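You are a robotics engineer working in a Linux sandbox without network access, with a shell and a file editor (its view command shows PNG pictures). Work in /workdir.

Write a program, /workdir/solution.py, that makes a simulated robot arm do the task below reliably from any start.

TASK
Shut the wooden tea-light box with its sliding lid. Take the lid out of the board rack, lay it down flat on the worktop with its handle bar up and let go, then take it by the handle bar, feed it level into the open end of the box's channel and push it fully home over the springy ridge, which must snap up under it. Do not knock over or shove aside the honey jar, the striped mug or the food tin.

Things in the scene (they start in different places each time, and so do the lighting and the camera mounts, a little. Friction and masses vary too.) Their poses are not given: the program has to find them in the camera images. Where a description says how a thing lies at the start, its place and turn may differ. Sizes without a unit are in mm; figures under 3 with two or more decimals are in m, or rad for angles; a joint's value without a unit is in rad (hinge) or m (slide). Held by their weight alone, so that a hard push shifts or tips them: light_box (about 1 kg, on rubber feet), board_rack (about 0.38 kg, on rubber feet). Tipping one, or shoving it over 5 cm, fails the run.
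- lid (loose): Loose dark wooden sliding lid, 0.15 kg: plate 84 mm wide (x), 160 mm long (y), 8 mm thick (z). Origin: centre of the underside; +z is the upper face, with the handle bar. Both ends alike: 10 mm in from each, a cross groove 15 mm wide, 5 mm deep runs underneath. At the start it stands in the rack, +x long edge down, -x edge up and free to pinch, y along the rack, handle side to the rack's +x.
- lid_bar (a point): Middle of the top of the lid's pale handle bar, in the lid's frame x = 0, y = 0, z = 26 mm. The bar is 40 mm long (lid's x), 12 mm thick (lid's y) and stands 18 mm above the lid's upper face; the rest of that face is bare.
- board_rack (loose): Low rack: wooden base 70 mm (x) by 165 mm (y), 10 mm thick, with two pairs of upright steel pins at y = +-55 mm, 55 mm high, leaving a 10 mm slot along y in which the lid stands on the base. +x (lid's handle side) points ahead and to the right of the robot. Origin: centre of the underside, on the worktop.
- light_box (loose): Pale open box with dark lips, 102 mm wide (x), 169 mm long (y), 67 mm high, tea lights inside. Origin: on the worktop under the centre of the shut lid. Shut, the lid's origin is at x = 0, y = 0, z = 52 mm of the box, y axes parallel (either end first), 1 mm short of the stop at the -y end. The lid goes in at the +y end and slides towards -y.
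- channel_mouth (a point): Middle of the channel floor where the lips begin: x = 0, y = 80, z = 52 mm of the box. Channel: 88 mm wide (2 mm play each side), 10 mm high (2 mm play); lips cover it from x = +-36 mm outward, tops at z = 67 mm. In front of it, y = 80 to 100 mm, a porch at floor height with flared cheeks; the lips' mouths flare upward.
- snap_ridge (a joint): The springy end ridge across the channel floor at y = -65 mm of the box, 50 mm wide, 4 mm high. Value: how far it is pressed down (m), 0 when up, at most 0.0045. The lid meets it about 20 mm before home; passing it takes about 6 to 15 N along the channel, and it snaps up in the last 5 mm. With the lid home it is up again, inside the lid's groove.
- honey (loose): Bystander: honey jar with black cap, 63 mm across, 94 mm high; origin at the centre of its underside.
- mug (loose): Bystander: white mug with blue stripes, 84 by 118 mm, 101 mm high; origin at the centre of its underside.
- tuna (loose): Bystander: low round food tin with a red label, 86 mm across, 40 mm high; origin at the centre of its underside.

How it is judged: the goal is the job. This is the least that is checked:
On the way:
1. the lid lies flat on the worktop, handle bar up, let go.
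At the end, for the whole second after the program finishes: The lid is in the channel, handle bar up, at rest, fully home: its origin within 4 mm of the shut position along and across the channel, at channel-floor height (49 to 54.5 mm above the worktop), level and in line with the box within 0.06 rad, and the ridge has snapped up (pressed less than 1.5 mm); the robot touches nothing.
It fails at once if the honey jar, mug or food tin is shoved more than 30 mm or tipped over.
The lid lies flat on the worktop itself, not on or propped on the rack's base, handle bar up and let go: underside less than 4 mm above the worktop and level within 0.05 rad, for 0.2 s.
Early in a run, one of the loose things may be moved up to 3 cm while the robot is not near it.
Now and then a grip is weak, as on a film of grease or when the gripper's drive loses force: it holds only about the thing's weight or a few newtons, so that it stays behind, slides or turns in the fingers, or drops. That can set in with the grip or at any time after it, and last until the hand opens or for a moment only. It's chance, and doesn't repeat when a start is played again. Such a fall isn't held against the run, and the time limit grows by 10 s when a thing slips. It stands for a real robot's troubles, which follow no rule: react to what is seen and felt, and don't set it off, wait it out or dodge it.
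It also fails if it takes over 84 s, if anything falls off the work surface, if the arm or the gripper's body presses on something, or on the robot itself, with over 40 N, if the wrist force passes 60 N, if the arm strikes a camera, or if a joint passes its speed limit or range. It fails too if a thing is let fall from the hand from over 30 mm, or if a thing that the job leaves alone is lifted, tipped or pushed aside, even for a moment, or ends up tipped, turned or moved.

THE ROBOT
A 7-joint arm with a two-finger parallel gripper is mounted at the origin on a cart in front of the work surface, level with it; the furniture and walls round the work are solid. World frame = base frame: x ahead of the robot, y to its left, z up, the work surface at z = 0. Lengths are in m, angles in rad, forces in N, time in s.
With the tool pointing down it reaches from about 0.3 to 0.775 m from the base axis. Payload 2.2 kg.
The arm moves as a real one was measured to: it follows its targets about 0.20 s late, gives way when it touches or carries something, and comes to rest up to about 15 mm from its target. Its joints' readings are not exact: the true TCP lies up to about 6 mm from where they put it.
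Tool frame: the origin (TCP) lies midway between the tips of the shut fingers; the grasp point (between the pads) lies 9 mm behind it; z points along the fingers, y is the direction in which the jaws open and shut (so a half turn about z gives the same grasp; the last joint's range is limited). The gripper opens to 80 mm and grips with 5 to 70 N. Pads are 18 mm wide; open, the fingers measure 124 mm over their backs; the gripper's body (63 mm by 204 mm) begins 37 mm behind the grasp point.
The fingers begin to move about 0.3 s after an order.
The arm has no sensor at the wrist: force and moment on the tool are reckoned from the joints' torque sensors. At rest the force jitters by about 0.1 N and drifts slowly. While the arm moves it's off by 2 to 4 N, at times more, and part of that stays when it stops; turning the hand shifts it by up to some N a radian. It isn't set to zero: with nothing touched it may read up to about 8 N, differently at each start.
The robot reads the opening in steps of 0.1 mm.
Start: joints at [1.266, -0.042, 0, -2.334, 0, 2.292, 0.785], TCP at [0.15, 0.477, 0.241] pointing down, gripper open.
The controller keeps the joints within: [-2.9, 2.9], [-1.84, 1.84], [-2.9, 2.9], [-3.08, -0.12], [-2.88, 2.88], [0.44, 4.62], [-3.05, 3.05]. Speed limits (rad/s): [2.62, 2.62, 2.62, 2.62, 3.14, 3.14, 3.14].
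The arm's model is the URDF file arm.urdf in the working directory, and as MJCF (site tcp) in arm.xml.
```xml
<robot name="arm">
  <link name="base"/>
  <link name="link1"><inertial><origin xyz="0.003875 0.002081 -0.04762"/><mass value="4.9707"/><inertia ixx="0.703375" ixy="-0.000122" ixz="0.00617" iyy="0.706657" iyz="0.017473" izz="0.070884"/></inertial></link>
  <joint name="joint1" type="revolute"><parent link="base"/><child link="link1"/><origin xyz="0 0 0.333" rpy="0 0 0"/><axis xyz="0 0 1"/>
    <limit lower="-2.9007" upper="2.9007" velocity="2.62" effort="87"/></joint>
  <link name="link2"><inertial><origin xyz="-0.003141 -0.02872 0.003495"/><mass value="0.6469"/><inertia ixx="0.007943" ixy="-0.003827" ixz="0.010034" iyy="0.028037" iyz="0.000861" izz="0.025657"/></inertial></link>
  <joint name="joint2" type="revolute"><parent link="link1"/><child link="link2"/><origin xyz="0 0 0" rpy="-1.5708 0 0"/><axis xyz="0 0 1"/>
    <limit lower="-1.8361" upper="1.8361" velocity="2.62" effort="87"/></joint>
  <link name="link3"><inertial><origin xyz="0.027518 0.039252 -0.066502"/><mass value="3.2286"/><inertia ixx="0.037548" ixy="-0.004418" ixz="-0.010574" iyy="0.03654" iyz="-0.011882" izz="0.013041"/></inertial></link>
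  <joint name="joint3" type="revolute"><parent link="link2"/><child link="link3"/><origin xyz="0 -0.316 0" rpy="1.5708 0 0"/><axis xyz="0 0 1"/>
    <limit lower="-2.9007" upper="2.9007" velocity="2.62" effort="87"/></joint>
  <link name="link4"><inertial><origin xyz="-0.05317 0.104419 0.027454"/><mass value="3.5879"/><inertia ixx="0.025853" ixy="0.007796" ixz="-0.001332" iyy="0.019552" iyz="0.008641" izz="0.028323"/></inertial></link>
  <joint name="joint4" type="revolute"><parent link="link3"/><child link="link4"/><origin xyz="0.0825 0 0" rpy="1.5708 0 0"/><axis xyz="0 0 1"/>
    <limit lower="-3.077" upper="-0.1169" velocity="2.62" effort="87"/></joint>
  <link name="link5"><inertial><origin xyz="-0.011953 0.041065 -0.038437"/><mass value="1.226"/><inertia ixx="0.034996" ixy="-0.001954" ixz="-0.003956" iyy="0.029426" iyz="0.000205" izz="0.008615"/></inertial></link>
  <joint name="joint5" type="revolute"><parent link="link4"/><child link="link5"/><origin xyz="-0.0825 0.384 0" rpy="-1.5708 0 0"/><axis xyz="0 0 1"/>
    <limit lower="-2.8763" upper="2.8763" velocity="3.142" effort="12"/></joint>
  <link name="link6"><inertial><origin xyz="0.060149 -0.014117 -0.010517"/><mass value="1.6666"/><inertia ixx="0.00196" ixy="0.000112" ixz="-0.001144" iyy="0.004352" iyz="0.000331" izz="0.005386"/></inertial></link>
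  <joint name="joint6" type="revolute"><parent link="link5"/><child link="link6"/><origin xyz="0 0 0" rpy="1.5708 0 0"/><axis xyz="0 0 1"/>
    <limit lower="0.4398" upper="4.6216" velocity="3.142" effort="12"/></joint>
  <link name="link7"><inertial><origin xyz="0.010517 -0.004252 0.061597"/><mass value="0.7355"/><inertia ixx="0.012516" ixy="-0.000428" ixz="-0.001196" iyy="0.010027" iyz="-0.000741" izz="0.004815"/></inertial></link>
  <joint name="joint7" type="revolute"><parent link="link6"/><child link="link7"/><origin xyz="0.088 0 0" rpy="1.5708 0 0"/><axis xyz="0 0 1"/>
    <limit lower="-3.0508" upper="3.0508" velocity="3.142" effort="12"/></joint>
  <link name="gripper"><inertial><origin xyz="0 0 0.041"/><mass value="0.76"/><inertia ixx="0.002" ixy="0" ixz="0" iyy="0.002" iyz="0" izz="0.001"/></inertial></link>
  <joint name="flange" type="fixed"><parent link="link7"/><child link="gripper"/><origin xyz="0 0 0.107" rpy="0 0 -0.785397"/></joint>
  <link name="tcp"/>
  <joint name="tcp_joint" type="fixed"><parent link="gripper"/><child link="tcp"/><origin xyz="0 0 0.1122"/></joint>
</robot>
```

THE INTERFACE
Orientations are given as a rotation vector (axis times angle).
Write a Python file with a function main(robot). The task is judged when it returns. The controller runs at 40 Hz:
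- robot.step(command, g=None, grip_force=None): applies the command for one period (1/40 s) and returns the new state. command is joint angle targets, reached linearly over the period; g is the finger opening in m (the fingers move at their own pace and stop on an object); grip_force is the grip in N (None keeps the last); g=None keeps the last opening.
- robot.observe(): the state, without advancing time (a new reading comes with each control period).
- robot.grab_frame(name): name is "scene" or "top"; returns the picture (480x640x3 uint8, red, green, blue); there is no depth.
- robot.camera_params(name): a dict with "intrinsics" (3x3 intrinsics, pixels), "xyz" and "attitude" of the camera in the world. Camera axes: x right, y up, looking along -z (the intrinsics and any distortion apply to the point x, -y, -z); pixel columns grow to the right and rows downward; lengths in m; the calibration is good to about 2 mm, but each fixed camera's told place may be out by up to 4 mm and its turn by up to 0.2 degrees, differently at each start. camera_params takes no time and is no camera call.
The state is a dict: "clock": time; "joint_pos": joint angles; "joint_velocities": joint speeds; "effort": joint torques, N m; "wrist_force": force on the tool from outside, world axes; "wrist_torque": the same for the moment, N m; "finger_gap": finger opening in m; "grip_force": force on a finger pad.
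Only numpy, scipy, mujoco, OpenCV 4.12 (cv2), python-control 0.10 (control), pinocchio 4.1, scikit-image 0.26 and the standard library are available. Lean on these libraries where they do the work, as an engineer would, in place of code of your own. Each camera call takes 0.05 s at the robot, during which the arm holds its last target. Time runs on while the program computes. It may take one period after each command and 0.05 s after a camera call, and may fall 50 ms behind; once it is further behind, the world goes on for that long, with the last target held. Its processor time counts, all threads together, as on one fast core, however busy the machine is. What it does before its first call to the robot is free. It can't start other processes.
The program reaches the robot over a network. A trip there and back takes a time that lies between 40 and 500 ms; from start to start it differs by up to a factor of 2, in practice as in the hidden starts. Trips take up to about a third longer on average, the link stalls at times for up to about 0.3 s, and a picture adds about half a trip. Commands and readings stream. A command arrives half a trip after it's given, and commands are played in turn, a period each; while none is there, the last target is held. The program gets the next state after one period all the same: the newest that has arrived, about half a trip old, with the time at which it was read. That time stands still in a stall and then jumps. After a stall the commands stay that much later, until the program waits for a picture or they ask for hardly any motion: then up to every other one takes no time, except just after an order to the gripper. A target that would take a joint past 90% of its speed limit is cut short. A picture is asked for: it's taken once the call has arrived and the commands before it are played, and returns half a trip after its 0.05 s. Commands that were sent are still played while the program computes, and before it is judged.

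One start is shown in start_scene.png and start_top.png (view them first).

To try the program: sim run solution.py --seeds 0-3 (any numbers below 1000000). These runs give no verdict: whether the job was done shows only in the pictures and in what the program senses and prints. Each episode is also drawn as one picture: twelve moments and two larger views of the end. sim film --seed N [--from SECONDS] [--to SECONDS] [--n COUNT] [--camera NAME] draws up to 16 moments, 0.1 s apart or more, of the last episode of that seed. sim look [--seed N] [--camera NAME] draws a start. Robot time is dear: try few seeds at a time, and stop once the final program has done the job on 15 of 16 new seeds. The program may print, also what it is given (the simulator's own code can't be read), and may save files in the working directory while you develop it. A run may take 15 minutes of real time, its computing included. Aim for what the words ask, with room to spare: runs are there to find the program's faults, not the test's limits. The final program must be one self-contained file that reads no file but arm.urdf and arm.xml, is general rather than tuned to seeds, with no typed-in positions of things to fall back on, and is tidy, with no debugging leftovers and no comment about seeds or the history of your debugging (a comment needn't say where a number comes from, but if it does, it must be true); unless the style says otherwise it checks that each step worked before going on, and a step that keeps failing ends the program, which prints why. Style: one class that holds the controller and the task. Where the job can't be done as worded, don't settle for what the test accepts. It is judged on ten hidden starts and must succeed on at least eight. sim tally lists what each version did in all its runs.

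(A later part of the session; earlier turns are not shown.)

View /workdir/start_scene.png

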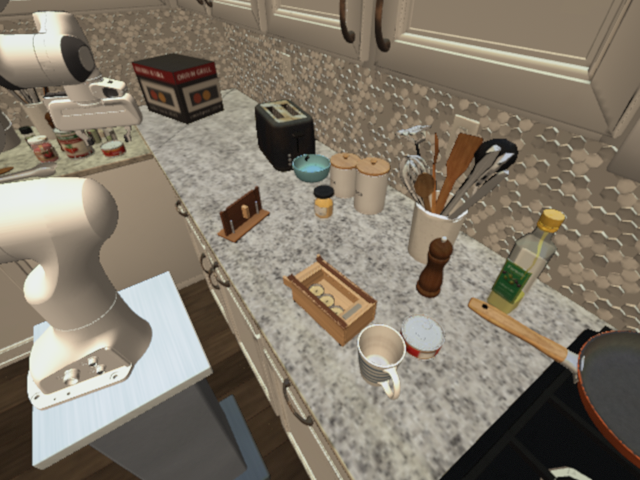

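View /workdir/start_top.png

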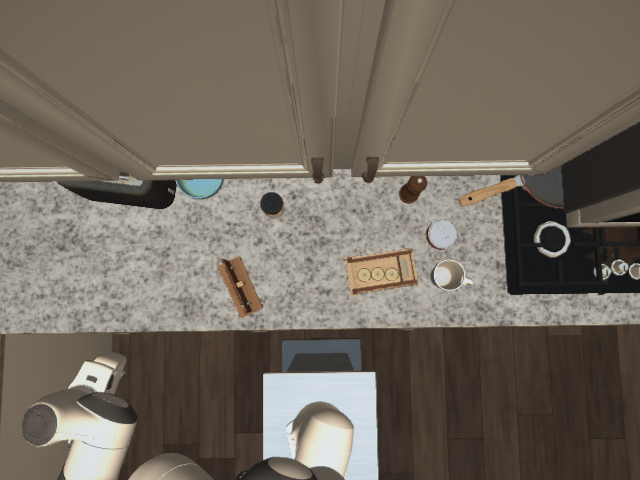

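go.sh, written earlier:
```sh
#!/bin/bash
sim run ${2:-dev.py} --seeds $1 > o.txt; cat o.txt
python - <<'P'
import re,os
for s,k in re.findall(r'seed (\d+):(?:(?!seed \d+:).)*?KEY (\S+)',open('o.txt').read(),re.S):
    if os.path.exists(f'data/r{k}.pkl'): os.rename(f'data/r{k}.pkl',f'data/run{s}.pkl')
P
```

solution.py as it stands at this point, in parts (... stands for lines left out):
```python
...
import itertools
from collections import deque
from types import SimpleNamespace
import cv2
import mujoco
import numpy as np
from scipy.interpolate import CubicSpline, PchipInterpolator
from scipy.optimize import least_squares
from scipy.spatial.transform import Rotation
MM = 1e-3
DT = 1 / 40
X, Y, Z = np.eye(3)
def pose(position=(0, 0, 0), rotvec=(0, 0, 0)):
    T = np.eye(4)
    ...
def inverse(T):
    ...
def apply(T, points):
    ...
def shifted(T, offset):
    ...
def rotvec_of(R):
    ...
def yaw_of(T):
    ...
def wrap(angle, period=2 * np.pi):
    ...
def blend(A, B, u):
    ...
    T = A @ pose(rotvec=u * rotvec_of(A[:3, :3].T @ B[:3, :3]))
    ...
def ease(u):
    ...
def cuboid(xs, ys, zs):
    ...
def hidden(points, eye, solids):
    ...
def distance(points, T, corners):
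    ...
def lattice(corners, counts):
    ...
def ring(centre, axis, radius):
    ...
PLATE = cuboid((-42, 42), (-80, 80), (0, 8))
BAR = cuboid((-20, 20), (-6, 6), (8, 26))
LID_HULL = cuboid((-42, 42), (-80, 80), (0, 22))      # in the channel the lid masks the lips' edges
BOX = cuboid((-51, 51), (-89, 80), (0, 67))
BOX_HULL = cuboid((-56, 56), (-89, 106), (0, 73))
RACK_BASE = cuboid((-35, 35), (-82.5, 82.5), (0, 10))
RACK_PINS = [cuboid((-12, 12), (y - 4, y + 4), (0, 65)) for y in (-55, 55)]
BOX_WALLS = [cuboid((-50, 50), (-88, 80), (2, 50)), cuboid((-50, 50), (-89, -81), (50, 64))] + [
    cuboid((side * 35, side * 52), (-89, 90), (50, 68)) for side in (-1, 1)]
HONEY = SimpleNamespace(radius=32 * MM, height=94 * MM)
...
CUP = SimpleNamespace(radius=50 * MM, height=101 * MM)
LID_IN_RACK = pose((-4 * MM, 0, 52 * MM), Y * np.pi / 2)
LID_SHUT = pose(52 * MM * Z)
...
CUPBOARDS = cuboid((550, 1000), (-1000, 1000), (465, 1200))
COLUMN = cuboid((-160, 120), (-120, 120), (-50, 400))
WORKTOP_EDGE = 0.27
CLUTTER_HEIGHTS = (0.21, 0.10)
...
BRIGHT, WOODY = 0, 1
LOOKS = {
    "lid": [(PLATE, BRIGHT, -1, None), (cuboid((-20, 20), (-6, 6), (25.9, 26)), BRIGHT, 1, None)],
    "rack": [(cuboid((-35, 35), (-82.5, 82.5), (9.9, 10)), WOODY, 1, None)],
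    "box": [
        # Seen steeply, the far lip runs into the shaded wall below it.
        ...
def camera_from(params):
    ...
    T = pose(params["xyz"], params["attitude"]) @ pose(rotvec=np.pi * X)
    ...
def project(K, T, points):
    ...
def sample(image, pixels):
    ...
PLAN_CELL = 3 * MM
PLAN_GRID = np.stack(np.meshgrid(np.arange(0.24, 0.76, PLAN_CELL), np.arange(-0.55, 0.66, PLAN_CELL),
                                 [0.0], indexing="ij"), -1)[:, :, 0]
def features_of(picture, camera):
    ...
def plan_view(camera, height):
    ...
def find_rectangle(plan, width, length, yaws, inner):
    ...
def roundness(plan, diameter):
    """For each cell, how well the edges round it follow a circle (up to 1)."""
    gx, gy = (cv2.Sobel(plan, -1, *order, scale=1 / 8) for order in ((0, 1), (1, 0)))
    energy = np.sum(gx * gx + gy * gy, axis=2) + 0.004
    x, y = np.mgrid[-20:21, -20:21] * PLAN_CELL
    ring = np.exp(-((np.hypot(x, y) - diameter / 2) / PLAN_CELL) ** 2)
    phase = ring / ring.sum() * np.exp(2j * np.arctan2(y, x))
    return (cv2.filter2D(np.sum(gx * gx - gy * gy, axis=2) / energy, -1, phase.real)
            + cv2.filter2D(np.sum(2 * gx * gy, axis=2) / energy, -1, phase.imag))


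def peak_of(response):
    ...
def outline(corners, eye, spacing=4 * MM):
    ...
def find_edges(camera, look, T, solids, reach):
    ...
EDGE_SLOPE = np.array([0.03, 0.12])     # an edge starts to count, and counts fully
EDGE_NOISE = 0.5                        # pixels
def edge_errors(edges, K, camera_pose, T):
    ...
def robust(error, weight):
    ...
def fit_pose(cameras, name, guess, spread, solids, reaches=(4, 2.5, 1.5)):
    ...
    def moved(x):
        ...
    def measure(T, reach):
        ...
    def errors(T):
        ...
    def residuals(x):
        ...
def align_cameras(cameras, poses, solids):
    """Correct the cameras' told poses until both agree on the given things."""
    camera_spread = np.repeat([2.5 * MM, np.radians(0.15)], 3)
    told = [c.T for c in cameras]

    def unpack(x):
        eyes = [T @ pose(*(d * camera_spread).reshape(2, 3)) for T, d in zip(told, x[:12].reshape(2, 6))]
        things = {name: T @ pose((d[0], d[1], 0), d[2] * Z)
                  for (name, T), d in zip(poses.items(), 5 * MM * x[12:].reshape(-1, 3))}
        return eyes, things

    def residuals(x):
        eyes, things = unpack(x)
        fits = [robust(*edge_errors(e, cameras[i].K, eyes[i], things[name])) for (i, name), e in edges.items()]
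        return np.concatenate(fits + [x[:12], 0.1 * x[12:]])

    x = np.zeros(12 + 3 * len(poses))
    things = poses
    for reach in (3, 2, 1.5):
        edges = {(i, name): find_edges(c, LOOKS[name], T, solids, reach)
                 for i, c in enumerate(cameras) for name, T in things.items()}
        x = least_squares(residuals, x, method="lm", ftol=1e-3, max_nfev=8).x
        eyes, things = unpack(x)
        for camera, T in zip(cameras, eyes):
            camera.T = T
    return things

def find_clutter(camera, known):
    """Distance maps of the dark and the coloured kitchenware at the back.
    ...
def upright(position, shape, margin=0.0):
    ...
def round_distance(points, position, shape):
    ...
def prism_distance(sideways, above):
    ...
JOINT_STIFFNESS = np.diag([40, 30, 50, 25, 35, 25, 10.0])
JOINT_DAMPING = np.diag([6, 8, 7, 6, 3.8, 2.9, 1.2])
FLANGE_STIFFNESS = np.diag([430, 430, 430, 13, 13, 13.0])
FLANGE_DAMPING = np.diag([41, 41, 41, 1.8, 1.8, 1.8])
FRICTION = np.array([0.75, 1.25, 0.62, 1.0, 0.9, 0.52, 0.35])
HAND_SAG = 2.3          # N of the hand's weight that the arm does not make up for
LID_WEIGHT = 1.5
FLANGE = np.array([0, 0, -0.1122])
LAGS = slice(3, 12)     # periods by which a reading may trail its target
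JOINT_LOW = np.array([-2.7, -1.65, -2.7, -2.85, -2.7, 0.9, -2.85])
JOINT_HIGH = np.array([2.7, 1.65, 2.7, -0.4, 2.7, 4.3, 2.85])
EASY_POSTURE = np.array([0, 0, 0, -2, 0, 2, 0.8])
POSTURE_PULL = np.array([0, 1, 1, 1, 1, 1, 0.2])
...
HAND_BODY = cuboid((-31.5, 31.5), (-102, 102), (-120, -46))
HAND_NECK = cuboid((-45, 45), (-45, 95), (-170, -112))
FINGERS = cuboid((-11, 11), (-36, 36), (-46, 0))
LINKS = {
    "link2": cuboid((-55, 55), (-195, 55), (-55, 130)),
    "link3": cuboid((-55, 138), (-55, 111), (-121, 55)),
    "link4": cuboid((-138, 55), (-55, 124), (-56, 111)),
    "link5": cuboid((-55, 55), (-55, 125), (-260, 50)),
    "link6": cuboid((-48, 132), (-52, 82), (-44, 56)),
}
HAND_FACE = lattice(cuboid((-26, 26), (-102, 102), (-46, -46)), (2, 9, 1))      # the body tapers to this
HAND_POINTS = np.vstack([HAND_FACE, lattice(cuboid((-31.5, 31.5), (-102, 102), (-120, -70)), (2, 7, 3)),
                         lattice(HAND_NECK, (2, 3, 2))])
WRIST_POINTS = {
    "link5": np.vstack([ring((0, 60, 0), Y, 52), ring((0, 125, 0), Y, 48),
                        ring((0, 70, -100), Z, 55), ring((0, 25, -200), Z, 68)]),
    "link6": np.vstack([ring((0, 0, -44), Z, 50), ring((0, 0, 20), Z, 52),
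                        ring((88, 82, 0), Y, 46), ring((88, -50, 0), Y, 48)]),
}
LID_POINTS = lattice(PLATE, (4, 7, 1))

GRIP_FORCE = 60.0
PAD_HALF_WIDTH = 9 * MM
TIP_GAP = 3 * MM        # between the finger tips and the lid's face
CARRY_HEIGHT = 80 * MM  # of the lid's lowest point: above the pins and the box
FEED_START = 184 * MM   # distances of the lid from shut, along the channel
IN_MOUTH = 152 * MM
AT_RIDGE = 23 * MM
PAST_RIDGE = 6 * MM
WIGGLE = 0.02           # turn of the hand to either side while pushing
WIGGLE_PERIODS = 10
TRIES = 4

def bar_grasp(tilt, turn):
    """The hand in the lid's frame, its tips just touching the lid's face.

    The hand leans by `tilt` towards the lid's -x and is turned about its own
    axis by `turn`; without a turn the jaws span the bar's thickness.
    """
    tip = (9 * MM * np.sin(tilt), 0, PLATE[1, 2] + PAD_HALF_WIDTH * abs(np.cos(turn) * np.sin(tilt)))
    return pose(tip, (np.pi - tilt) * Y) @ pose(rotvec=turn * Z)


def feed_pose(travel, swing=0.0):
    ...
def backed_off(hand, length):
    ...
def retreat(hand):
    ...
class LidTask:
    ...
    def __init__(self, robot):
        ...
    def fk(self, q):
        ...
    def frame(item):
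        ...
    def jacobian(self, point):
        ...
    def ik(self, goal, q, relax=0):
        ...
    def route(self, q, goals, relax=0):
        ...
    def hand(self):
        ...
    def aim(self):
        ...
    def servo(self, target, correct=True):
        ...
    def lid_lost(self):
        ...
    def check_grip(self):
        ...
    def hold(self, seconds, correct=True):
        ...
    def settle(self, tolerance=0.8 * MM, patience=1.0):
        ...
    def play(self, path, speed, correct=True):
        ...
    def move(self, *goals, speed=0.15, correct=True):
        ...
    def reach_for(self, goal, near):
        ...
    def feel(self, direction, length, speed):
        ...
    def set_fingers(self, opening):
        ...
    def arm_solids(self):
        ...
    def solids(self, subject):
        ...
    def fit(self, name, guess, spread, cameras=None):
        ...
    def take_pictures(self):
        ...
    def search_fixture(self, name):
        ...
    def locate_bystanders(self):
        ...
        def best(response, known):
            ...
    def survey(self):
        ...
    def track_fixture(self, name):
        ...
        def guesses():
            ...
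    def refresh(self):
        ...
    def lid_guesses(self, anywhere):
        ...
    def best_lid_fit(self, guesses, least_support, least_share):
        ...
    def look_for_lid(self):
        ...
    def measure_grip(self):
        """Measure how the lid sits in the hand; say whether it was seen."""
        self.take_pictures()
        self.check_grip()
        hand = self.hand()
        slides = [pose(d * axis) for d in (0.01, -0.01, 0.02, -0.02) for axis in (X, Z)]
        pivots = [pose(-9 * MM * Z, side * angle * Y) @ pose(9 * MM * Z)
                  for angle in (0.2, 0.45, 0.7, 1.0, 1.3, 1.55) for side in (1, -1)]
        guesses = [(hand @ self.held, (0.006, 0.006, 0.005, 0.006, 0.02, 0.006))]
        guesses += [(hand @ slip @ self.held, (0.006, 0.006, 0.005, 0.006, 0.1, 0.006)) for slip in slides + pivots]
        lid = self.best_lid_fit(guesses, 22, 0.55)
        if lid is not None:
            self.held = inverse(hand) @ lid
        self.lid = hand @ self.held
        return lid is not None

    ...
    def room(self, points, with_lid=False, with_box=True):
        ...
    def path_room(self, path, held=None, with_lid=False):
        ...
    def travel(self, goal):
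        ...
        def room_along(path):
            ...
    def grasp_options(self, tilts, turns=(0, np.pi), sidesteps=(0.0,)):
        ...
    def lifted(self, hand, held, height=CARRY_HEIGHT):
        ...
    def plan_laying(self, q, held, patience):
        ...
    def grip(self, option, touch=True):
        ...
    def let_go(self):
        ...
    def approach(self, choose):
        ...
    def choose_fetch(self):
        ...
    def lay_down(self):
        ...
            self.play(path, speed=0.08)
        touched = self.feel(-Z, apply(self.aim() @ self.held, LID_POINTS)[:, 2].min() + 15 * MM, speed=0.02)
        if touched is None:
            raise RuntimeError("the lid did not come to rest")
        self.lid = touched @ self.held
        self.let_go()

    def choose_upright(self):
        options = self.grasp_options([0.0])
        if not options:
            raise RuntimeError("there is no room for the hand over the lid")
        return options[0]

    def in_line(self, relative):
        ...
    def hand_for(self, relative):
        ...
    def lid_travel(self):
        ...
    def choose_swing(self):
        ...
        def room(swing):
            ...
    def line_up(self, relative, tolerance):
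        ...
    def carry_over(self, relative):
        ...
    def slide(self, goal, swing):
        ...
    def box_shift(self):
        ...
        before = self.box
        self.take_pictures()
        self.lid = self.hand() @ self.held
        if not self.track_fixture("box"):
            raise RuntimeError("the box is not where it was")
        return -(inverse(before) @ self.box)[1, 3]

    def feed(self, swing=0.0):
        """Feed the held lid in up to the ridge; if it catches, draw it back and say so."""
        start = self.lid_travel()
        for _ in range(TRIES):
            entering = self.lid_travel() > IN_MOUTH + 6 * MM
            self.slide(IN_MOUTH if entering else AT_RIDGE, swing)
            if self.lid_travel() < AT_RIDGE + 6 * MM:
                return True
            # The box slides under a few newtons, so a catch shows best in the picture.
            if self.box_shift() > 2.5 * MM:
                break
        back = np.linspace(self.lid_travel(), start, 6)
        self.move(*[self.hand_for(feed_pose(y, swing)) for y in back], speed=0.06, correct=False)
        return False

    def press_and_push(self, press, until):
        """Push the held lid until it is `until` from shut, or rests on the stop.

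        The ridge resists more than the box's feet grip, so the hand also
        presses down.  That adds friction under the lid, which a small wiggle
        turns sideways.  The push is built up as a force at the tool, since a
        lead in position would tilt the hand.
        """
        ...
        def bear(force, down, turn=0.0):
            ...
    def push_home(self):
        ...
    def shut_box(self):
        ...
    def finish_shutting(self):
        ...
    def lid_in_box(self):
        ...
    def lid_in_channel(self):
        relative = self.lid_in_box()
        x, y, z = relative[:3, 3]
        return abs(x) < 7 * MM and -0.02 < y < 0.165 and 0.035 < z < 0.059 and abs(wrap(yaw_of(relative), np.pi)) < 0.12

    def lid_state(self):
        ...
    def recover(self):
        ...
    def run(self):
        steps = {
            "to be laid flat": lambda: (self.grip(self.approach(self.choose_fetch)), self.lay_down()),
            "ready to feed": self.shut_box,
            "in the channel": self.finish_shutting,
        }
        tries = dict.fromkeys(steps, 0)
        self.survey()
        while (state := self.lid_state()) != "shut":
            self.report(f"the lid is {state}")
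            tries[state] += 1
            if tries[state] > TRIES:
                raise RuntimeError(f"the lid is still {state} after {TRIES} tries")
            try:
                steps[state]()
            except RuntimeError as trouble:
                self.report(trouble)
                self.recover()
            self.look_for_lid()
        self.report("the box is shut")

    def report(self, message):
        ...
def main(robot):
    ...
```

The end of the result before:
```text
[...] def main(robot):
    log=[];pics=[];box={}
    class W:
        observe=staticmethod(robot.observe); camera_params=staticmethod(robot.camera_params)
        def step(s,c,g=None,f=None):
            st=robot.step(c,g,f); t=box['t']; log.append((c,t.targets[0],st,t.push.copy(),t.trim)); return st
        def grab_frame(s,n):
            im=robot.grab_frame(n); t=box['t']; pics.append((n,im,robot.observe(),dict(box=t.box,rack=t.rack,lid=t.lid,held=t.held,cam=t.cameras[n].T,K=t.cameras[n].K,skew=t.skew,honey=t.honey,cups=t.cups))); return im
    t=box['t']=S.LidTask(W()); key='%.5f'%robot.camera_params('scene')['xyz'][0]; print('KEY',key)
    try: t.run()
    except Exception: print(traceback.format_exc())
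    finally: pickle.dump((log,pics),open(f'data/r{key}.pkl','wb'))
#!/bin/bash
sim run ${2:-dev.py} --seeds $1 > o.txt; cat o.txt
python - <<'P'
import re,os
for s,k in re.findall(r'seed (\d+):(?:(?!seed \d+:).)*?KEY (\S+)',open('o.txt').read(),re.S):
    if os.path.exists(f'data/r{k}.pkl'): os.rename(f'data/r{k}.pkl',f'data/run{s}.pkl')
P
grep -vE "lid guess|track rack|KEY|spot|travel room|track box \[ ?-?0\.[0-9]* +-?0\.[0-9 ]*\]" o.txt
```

```bash
cd /workdir && tail -15 solution.py && cat > e.py <<'E'
exec(open('ed.py').read())
rep('''    ring = np.exp(-((np.hypot(x, y) - diameter / 2) / PLAN_CELL) ** 2)
    phase = ring / ring.sum() *''','''    band = np.exp(-((np.hypot(x, y) - diameter / 2) / PLAN_CELL) ** 2)
    phase = band / band.sum() *''')
rep("    return things\n\ndef find_clutter","    return things\n\n\ndef find_clutter")
rep("PAD_HALF_WIDTH = 9 * MM\n","PAD_HALF_WIDTH = 9 * MM\nGRASP_DEPTH = 9 * MM    # of the pads' middle behind the finger tips\n")
rep("tip = (9 * MM * np.sin(tilt)","tip = (GRASP_DEPTH * np.sin(tilt)")
rep("pose(-9 * MM * Z, side * angle * Y) @ pose(9 * MM * Z)","pose(-GRASP_DEPTH * Z, side * angle * Y) @ pose(GRASP_DEPTH * Z)")
rep('''lambda: (self.grip(self.approach(self.choose_fetch)), self.lay_down()),''','''self.fetch_lid,''')
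rep('''    def choose_upright(self):''','''    def fetch_lid(self):
        """Take the lid from where it stands or leans, and lay it flat."""
        self.grip(self.approach(self.choose_fetch))
        self.lay_down()

    def choose_upright(self):''')
rep('''        return abs(x) < 7 * MM and -0.02 < y < 0.165 and 0.035 < z < 0.059 and abs(wrap(yaw_of(relative), np.pi)) < 0.12''',
'''        in_line = abs(x) < 7 * MM and abs(wrap(yaw_of(relative), np.pi)) < 0.12
        return in_line and -0.02 < y < 0.165 and 0.035 < z < 0.059''')
save()
E
python e.py; python -m py_compile solution.py; awk 'length>120{print FILENAME":"FNR": "length}' solution.py; python - <<'P'
import ast,re
src=open('/workdir/solution.py').read()
t=ast.parse(src)
names=[n.name for n in ast.walk(t) if isinstance(n,ast.FunctionDef)]+[x.id for n in t.body if isinstance(n,ast.Assign) for x in n.targets if isinstance(x,ast.Name)]
for n in names:
    if len(re.findall(r'\b'+n+r'\b',src))<2: print('unused',n)
P
cat drop.py; cat plan.txt
```

```bash
cd /workdir && cat off.py | head -40; time python off.py "range(32)" | tail -40; sim tally | tail -30
```

```text
            except RuntimeError as trouble:
                self.report(trouble)
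                self.recover()
            self.look_for_lid()
        self.report("the box is shut")

    def report(self, message):
        print(f"{self.state['clock']:5.1f} s: {message}")


def main(robot):
    try:
        LidTask(robot).run()
    except RuntimeError as reason:
        print(f"Giving up: {reason}")
unused main
unused __init__
import sys; sys.path.insert(0,'/workdir')
import pickle, numpy as np, solution as S, traceback
def main(robot):
    keys={'%.5f'%pickle.load(open(f'data/s{i}.pkl','rb'))['scene_p']['xyz'][0]:i for i in range(32)}
    plan=eval(open('plan.txt').read())[keys['%.5f'%robot.camera_params('scene')['xyz'][0]]]; print('DROP',plan)
    log=[];pics=[];box={}
    class W:
        observe=staticmethod(robot.observe); camera_params=staticmethod(robot.camera_params)
        def step(s,c,g=None,f=None):
            t=box['t']
            if t.held is not None and not box.get('h'): box['n']=box.get('n',0)+1; box['t0']=t.state['clock']
            box['h']=t.held is not None
            if box.get('n')==plan[0] and plan[1]<t.state['clock']-box['t0']+.3<plan[1]+plan[2]: g=.018
            st=robot.step(c,g,f); log.append((c,t.targets[0],st,t.push.copy(),t.trim)); return st
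        def grab_frame(s,n):
            im=robot.grab_frame(n); t=box['t']; pics.append((n,im,robot.observe(),dict(box=t.box,rack=t.rack,lid=t.lid,held=t.held,cam=t.cameras[n].T,K=t.cameras[n].K,skew=t.skew,honey=t.honey,cups=t.cups))); return im
    t=box['t']=S.LidTask(W()); key='%.5f'%robot.camera_params('scene')['xyz'][0]; print('KEY',key)
    try: t.run()
    except Exception: print(traceback.format_exc())
    finally: pickle.dump((log,pics),open(f'data/r{key}.pkl','wb'))
{17:('rack',(0,.03)),20:('rack',(-.021,-.021)),21:('box',(.021,.021)),22:('rack',(-.03,0))}
```

```text
# offline planning check on saved starts
import pickle,time,sys,numpy as np, solution as S
np.set_printoptions(precision=3,suppress=True,linewidth=170)
class R:
    def __init__(s,d): s.d=d
    def observe(s): return s.d['s']
    def step(s,*a): return s.d['s']
    def grab_frame(s,n): return s.d[n]
    def camera_params(s,n): return s.d[n+'_p']
if __name__=='__main__':
  for i in eval(sys.argv[1]):
    t=S.LidTask(R(pickle.load(open(f'data/s{i}.pkl','rb')))); t0=time.process_time(); print('== seed',i)
    t.survey(); t1=time.process_time()
    try:
        o=t.choose_fetch(); t2=time.process_time(); t.settle=t.play=lambda *a,**k:0; t.travel(o.path[0])
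        print("   swing",t.choose_swing(),"times",round(t1-t0,2),round(t2-t1,2),'corridor',t.room(S.apply(t.box@S.feed_pose(.184)@S.pose((0,.03,0)),S.lattice(S.cuboid((-42,42),(-60,50),(0,0)),(15,15,1)))).min().round(3))
    except RuntimeError as e: print('FAIL',e)
== seed 12
   swing 0.0 times 0.55 0.35 corridor 0.048
== seed 13
   swing 0.0 times 0.6 0.34 corridor 0.048
== seed 14
   swing 0.0 times 0.59 0.56 corridor 0.048
== seed 15
   swing 0.0 times 0.59 0.56 corridor 0.025
== seed 16
   swing 0.0 times 0.6 0.75 corridor 0.031
== seed 17
   swing 0.0 times 0.6 0.34 corridor 0.043
== seed 18
   swing 0.12000000000000002 times 0.54 0.31 corridor -0.0
== seed 19
   swing 0.04000000000000001 times 0.54 0.65 corridor 0.006
== seed 20
   swing 0.0 times 0.59 0.56 corridor 0.048
== seed 21
   swing 0.0 times 0.55 0.71 corridor 0.021
== seed 22
   swing 0.0 times 0.54 0.52 corridor 0.048
== seed 23
   swing 0.0 times 0.59 0.35 corridor 0.048
== seed 24
   swing 0.0 times 0.54 0.35 corridor 0.048
== seed 25
   swing 0.0 times 0.54 0.59 corridor 0.018
== seed 26
   swing 0.0 times 0.59 0.35 corridor 0.048
== seed 27
   swing 0.0 times 0.53 0.31 corridor 0.048
== seed 28
   swing 0.0 times 0.54 0.36 corridor 0.017
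== seed 29
   swing 0.0 times 0.58 0.33 corridor 0.048
== seed 30
   swing 0.0 times 0.54 0.32 corridor 0.025
== seed 31
   swing 0.0 times 0.52 0.53 corridor 0.021
version 1, grab.py: 8 runs, on seeds 0-7; peak wrist force 0 N, highest fall 0 mm, largest shift of a thing to be left alone 0 mm
version 2, grab.py: 24 runs, on seeds 8-31; peak wrist force 0 N, highest fall 0 mm, largest shift of a thing to be left alone 0 mm
version 3, exp1.py: 1 runs, on seeds 0; peak wrist force 11 N, highest fall 0 mm, largest shift of a thing to be left alone 0 mm
version 4, dev.py: 12 runs, on seeds 0-7,18-19; peak wrist force 34 N, highest fall 0 mm, largest shift of a thing to be left alone 24 mm
version 5, exp2.py: 1 runs, on seeds 8; peak wrist force 9 N, highest fall 0 mm, largest shift of a thing to be left alone 22 mm
version 6, exp2.py: 1 runs, on seeds 8; peak wrist force 26 N, highest fall 0 mm, largest shift of a thing to be left alone 35 mm
version 7, exp2.py: 1 runs, on seeds 8; peak wrist force 33 N, highest fall 0 mm, largest shift of a thing to be left alone 120 mm
version 8, drop.py: 8 runs, on seeds 9-16; peak wrist force 33 N, highest fall 60 mm, largest shift of a thing to be left alone 11 mm
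version 9, mv.py: 4 runs, on seeds 17,20-22; peak wrist force 34 N, highest fall 0 mm, largest shift of a thing to be left alone 0 mm
The program as it stands hasn't run.

real	0m29.519s
user	0m34.488s
sys	0m0.154s
```

```bash
cd /workdir && cat > t9.py <<'E'
import pickle,numpy as np,solution as S
np.set_printoptions(precision=1,suppress=True,linewidth=170)
for s in [0,1,2,3,4,5,6,7,8,9,10,11,12,13,14,15,16,17,18,19,20,21,22]:
    try: log,pics=pickle.load(open(f'data/run{s}.pkl','rb'))
    except Exception as e: print(s,e); continue
    P=[p[3] for p in pics if p[3]['box'] is not None and p[3].get('honey') is not None]
    if not P: print(s,'none'); continue
    a,b=P[0],P[-1]
    f=lambda k:1e3*np.linalg.norm((b[k]-a[k])[:2,3])
    print(s,'box %.1f rack %.1f honey %.1f'%(f('box'),f('rack'),1e3*np.linalg.norm(a['honey']-b['honey'])),'cups',1e3*np.linalg.norm(np.array(a['cups'])-b['cups'],axis=1))
E
python t9.py; sim --help; sim tally --help
```

```text
0 box 2.5 rack 0.1 honey 6.7 cups [6. 6.]
1 box 0.2 rack 0.3 honey 4.2 cups [4.2 4.2]
2 box 1.3 rack 0.1 honey 4.2 cups [3.  6.7]
3 box 0.7 rack 0.3 honey 6.0 cups [6. 3.]
4 box 0.8 rack 0.2 honey 0.0 cups [3. 0.]
5 box 0.4 rack 0.2 honey 3.0 cups [3. 3.]
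6 box 1.1 rack 1.0 honey 3.0 cups [3. 3.]
7 box 1.4 rack 0.5 honey 0.0 cups [4.2 4.2]
8 box 118.6 rack 0.3 honey 3.0 cups [3. 3.]
9 box 1.0 rack 0.2 honey 9.0 cups [6. 6.]
10 box 0.8 rack 0.2 honey 0.0 cups [0.  4.2]
11 box 0.8 rack 1.5 honey 0.0 cups [3. 0.]
12 box 0.8 rack 0.1 honey 4.2 cups [3.  4.2]
13 box 1.4 rack 0.4 honey 6.0 cups [3. 6.]
14 box 1.4 rack 0.1 honey 3.0 cups [3. 3.]
15 box 0.3 rack 0.2 honey 3.0 cups [4.2 4.2]
16 box 10.1 rack 0.1 honey 6.7 cups [6.7 3. ]
17 box 0.0 rack 30.0 honey 0.0 cups [0. 0.]
18 box 0.0 rack 0.3 honey 4.2 cups [4.2 6. ]
19 box 0.5 rack 0.2 honey 6.7 cups [6.7 6. ]
20 box 0.3 rack 29.5 honey 0.0 cups [0. 0.]
21 box 30.1 rack 0.2 honey 0.0 cups [0. 0.]
22 box 0.0 rack 29.9 honey 0.0 cups [0. 0.]
usage: sim [-h] {run,look,film,tally} ...

positional arguments:
  {run,look,film,tally}

options:
  -h, --help            show this help message and exit
usage: sim tally [-h] [program]

positional arguments:
  program

options:
  -h, --help  show this help message and exit
```

```bash
cd /workdir && cat > inj.py <<'E'
import sys; sys.path.insert(0,'/workdir')
import pickle, numpy as np, solution as S, traceback
def main(robot):
    keys={'%.5f'%pickle.load(open(f'data/s{i}.pkl','rb'))['scene_p']['xyz'][0]:i for i in range(32)}
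    plan={23:'mid',24:'jam',25:'ridge'}[keys['%.5f'%robot.camera_params('scene')['xyz'][0]]]; print('INJ',plan)
    log=[];pics=[];box={}
    class W:
        observe=staticmethod(robot.observe); camera_params=staticmethod(robot.camera_params)
        def step(s,c,g=None,f=None):
            t=box['t']
            st=robot.step(c,g,f); log.append((c,t.targets[0],st,t.push.copy(),t.trim)); return st
        def grab_frame(s,n):
            im=robot.grab_frame(n); t=box['t']; pics.append((n,im,robot.observe(),dict(box=t.box,rack=t.rack,lid=t.lid,held=t.held,cam=t.cameras[n].T,K=t.cameras[n].K,skew=t.skew,honey=t.honey,cups=t.cups))); return im
    class T(S.LidTask):
        done=False
        def slide(s,goal,swing):
            if plan=='jam' and not s.done:
                s.done=True; s.held=S.inverse(s.hand())@S.shifted(s.hand()@s.held,.006*s.box[:3,0]+.003*S.Z)
            if plan=='mid' and not s.done and goal<.1:
                s.done=True; super().slide(.08,swing); raise RuntimeError('injected')
            super().slide(goal,swing); s.report('slid to %.1f'%(1e3*s.lid_travel()))
        def push_home(s):
            if plan=='ridge' and not s.done:
                s.done=True; raise RuntimeError('injected')
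            super().push_home()
        def box_shift(s):
            r=super().box_shift(); s.report('box shift %.1f travel %.1f'%(1e3*r,1e3*s.lid_travel())); return r
        def lid_state(s):
            s.report('lid in box %s'%(1e3*s.lid_in_box()[:3,3]).round(1)); return super().lid_state()
    t=box['t']=T(W()); key='%.5f'%robot.camera_params('scene')['xyz'][0]; print('KEY',key)
    try: t.run()
    except Exception: print(traceback.format_exc())
    finally: pickle.dump((log,pics),open(f'data/r{key}.pkl','wb'))
E
./go.sh 23-25 inj.py
```

```text
seed 23: ran (60.83 s, 1.82 s of it while the program computed)
  peaks (forces smoothed over 0.04 s; joint_speed as a share of its limit): {'wrist_N': 32.67, 'joint_speed': 0.58}
  printed:
    INJ mid
    KEY 0.15858
      0.2 s: lid in box [-162.4  626.7   52.6]
      0.2 s: the lid is to be laid flat
     19.2 s: lid in box [-18.4 496.3   0.6]
     19.2 s: the lid is ready to feed
     33.5 s: slid to 151.3
     33.8 s: box shift 0.0 travel 151.3
     36.0 s: injected
     41.3 s: lid in box [-0.9 79.9 53. ]
     41.3 s: the lid is in the channel
     49.9 s: slid to 21.4
     54.0 s: box shift 0.7 travel -3.0
     59.3 s: lid in box [-1.3 -1.8 52.6]
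     59.3 s: the box is shut
seed 24: ran (57.2 s, 1.84 s of it while the program computed)
  peaks (forces smoothed over 0.04 s; joint_speed as a share of its limit): {'wrist_N': 34.55, 'joint_speed': 0.54}
  printed:
    INJ jam
    KEY 0.16104
      0.2 s: lid in box [-55.4 644.9  54. ]
      0.2 s: the lid is to be laid flat
     19.0 s: lid in box [ 31.2 467.4   1.5]
     19.0 s: the lid is ready to feed
     32.5 s: slid to 177.6
     32.7 s: box shift 0.5 travel 178.1
     33.6 s: slid to 176.6
     33.9 s: box shift 1.4 travel 178.0
     35.9 s: slid to 155.4
     36.1 s: box shift 22.5 travel 177.9
     41.7 s: slid to 153.0
     42.0 s: box shift -0.1 travel 152.9
     45.0 s: slid to 24.5
     50.2 s: box shift 1.4 travel -5.0
     55.7 s: lid in box [-0.2 -2.  50.6]
     55.7 s: the box is shut
seed 25: ran (66.77 s, 2.12 s of it while the program computed)
  peaks (forces smoothed over 0.04 s; joint_speed as a share of its limit): {'wrist_N': 32.53, 'joint_speed': 0.56}
  printed:
    INJ ridge
    KEY 0.15598
      0.2 s: lid in box [-100.7  557.3   54. ]
      0.2 s: the lid is to be laid flat
     20.4 s: lid in box [-189.7  676.9    2.8]
     20.4 s: the lid is ready to feed
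     35.6 s: slid to 152.5
     35.8 s: box shift -0.0 travel 152.5
     38.9 s: slid to 24.4
     38.9 s: injected
     45.8 s: lid in box [ 0.2 25.8 52.3]
     45.8 s: the lid is in the channel
     54.9 s: slid to 24.9
     59.9 s: box shift 1.7 travel -3.0
     65.3 s: lid in box [-0.9 -1.9 51.7]
     65.3 s: the box is shut
seed 23 drawn, picture: /workdir/pics/film_63_23.png
seed 24 drawn, picture: /workdir/pics/film_63_24.png
seed 25 drawn, picture: /workdir/pics/film_63_25.png
3 run
```

```bash
cd /workdir && cat > e.py <<'E'
exec(open('ed.py').read())
between('    def feed(self, swing=0.0):','        back = np.linspace(self.lid_travel(), start, 6)','''    def feed(self, swing=0.0):
        """Feed the held lid in up to the ridge; if it catches, draw it back and say so.

        The box slides under a few newtons, so a catch shows best in the picture.
        Hence the lid goes in strides: short at the mouth, shorter after resistance.
        """
        start, resisted = self.lid_travel(), False
        for _ in range(3 * TRIES):
            before = self.lid_travel()
            stride = 7 * MM if resisted else 16 * MM if before > IN_MOUTH else np.inf
            goal = max(before - stride, AT_RIDGE)
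            self.slide(goal, swing)
            if self.lid_travel() < AT_RIDGE + 6 * MM:
                return True
            if self.box_shift() > 2.5 * MM or self.lid_travel() > before - 1.5 * MM:
                break
            resisted = self.lid_travel() > goal + 4 * MM
''')
rep("IN_MOUTH = 152 * MM","IN_MOUTH = 157 * MM")
save()
E
python e.py; grep -n IN_MOUTH solution.py; ./go.sh 24 inj.py
```

```text
430:IN_MOUTH = 157 * MM
1154:            limit = np.interp(travel - goal, (0, 0.025), (0.015, 0.025 if travel > IN_MOUTH else 0.065))
1181:            stride = 7 * MM if resisted else 16 * MM if before > IN_MOUTH else np.inf
seed 24: ran (56.6 s, 1.59 s of it while the program computed)
  peaks (forces smoothed over 0.04 s; joint_speed as a share of its limit): {'wrist_N': 33.32, 'joint_speed': 0.54}
  printed:
    INJ jam
    KEY 0.16104
      0.2 s: lid in box [-55.4 644.9  54. ]
      0.2 s: the lid is to be laid flat
     19.1 s: lid in box [ 31.1 467.5   1.5]
     19.1 s: the lid is ready to feed
     32.7 s: slid to 177.9
     32.9 s: box shift 0.1 travel 178.1
     33.8 s: slid to 177.5
     34.1 s: box shift 0.5 travel 178.0
     38.7 s: slid to 168.6
     39.0 s: box shift -0.1 travel 168.5
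     40.4 s: slid to 154.7
     40.7 s: box shift 0.0 travel 154.7
     43.8 s: slid to 24.9
     49.6 s: box shift 0.8 travel -4.4
     55.1 s: lid in box [-0.2 -1.8 50.5]
     55.1 s: the box is shut
seed 24 drawn, picture: /workdir/pics/film_64_24.png
1 run
```

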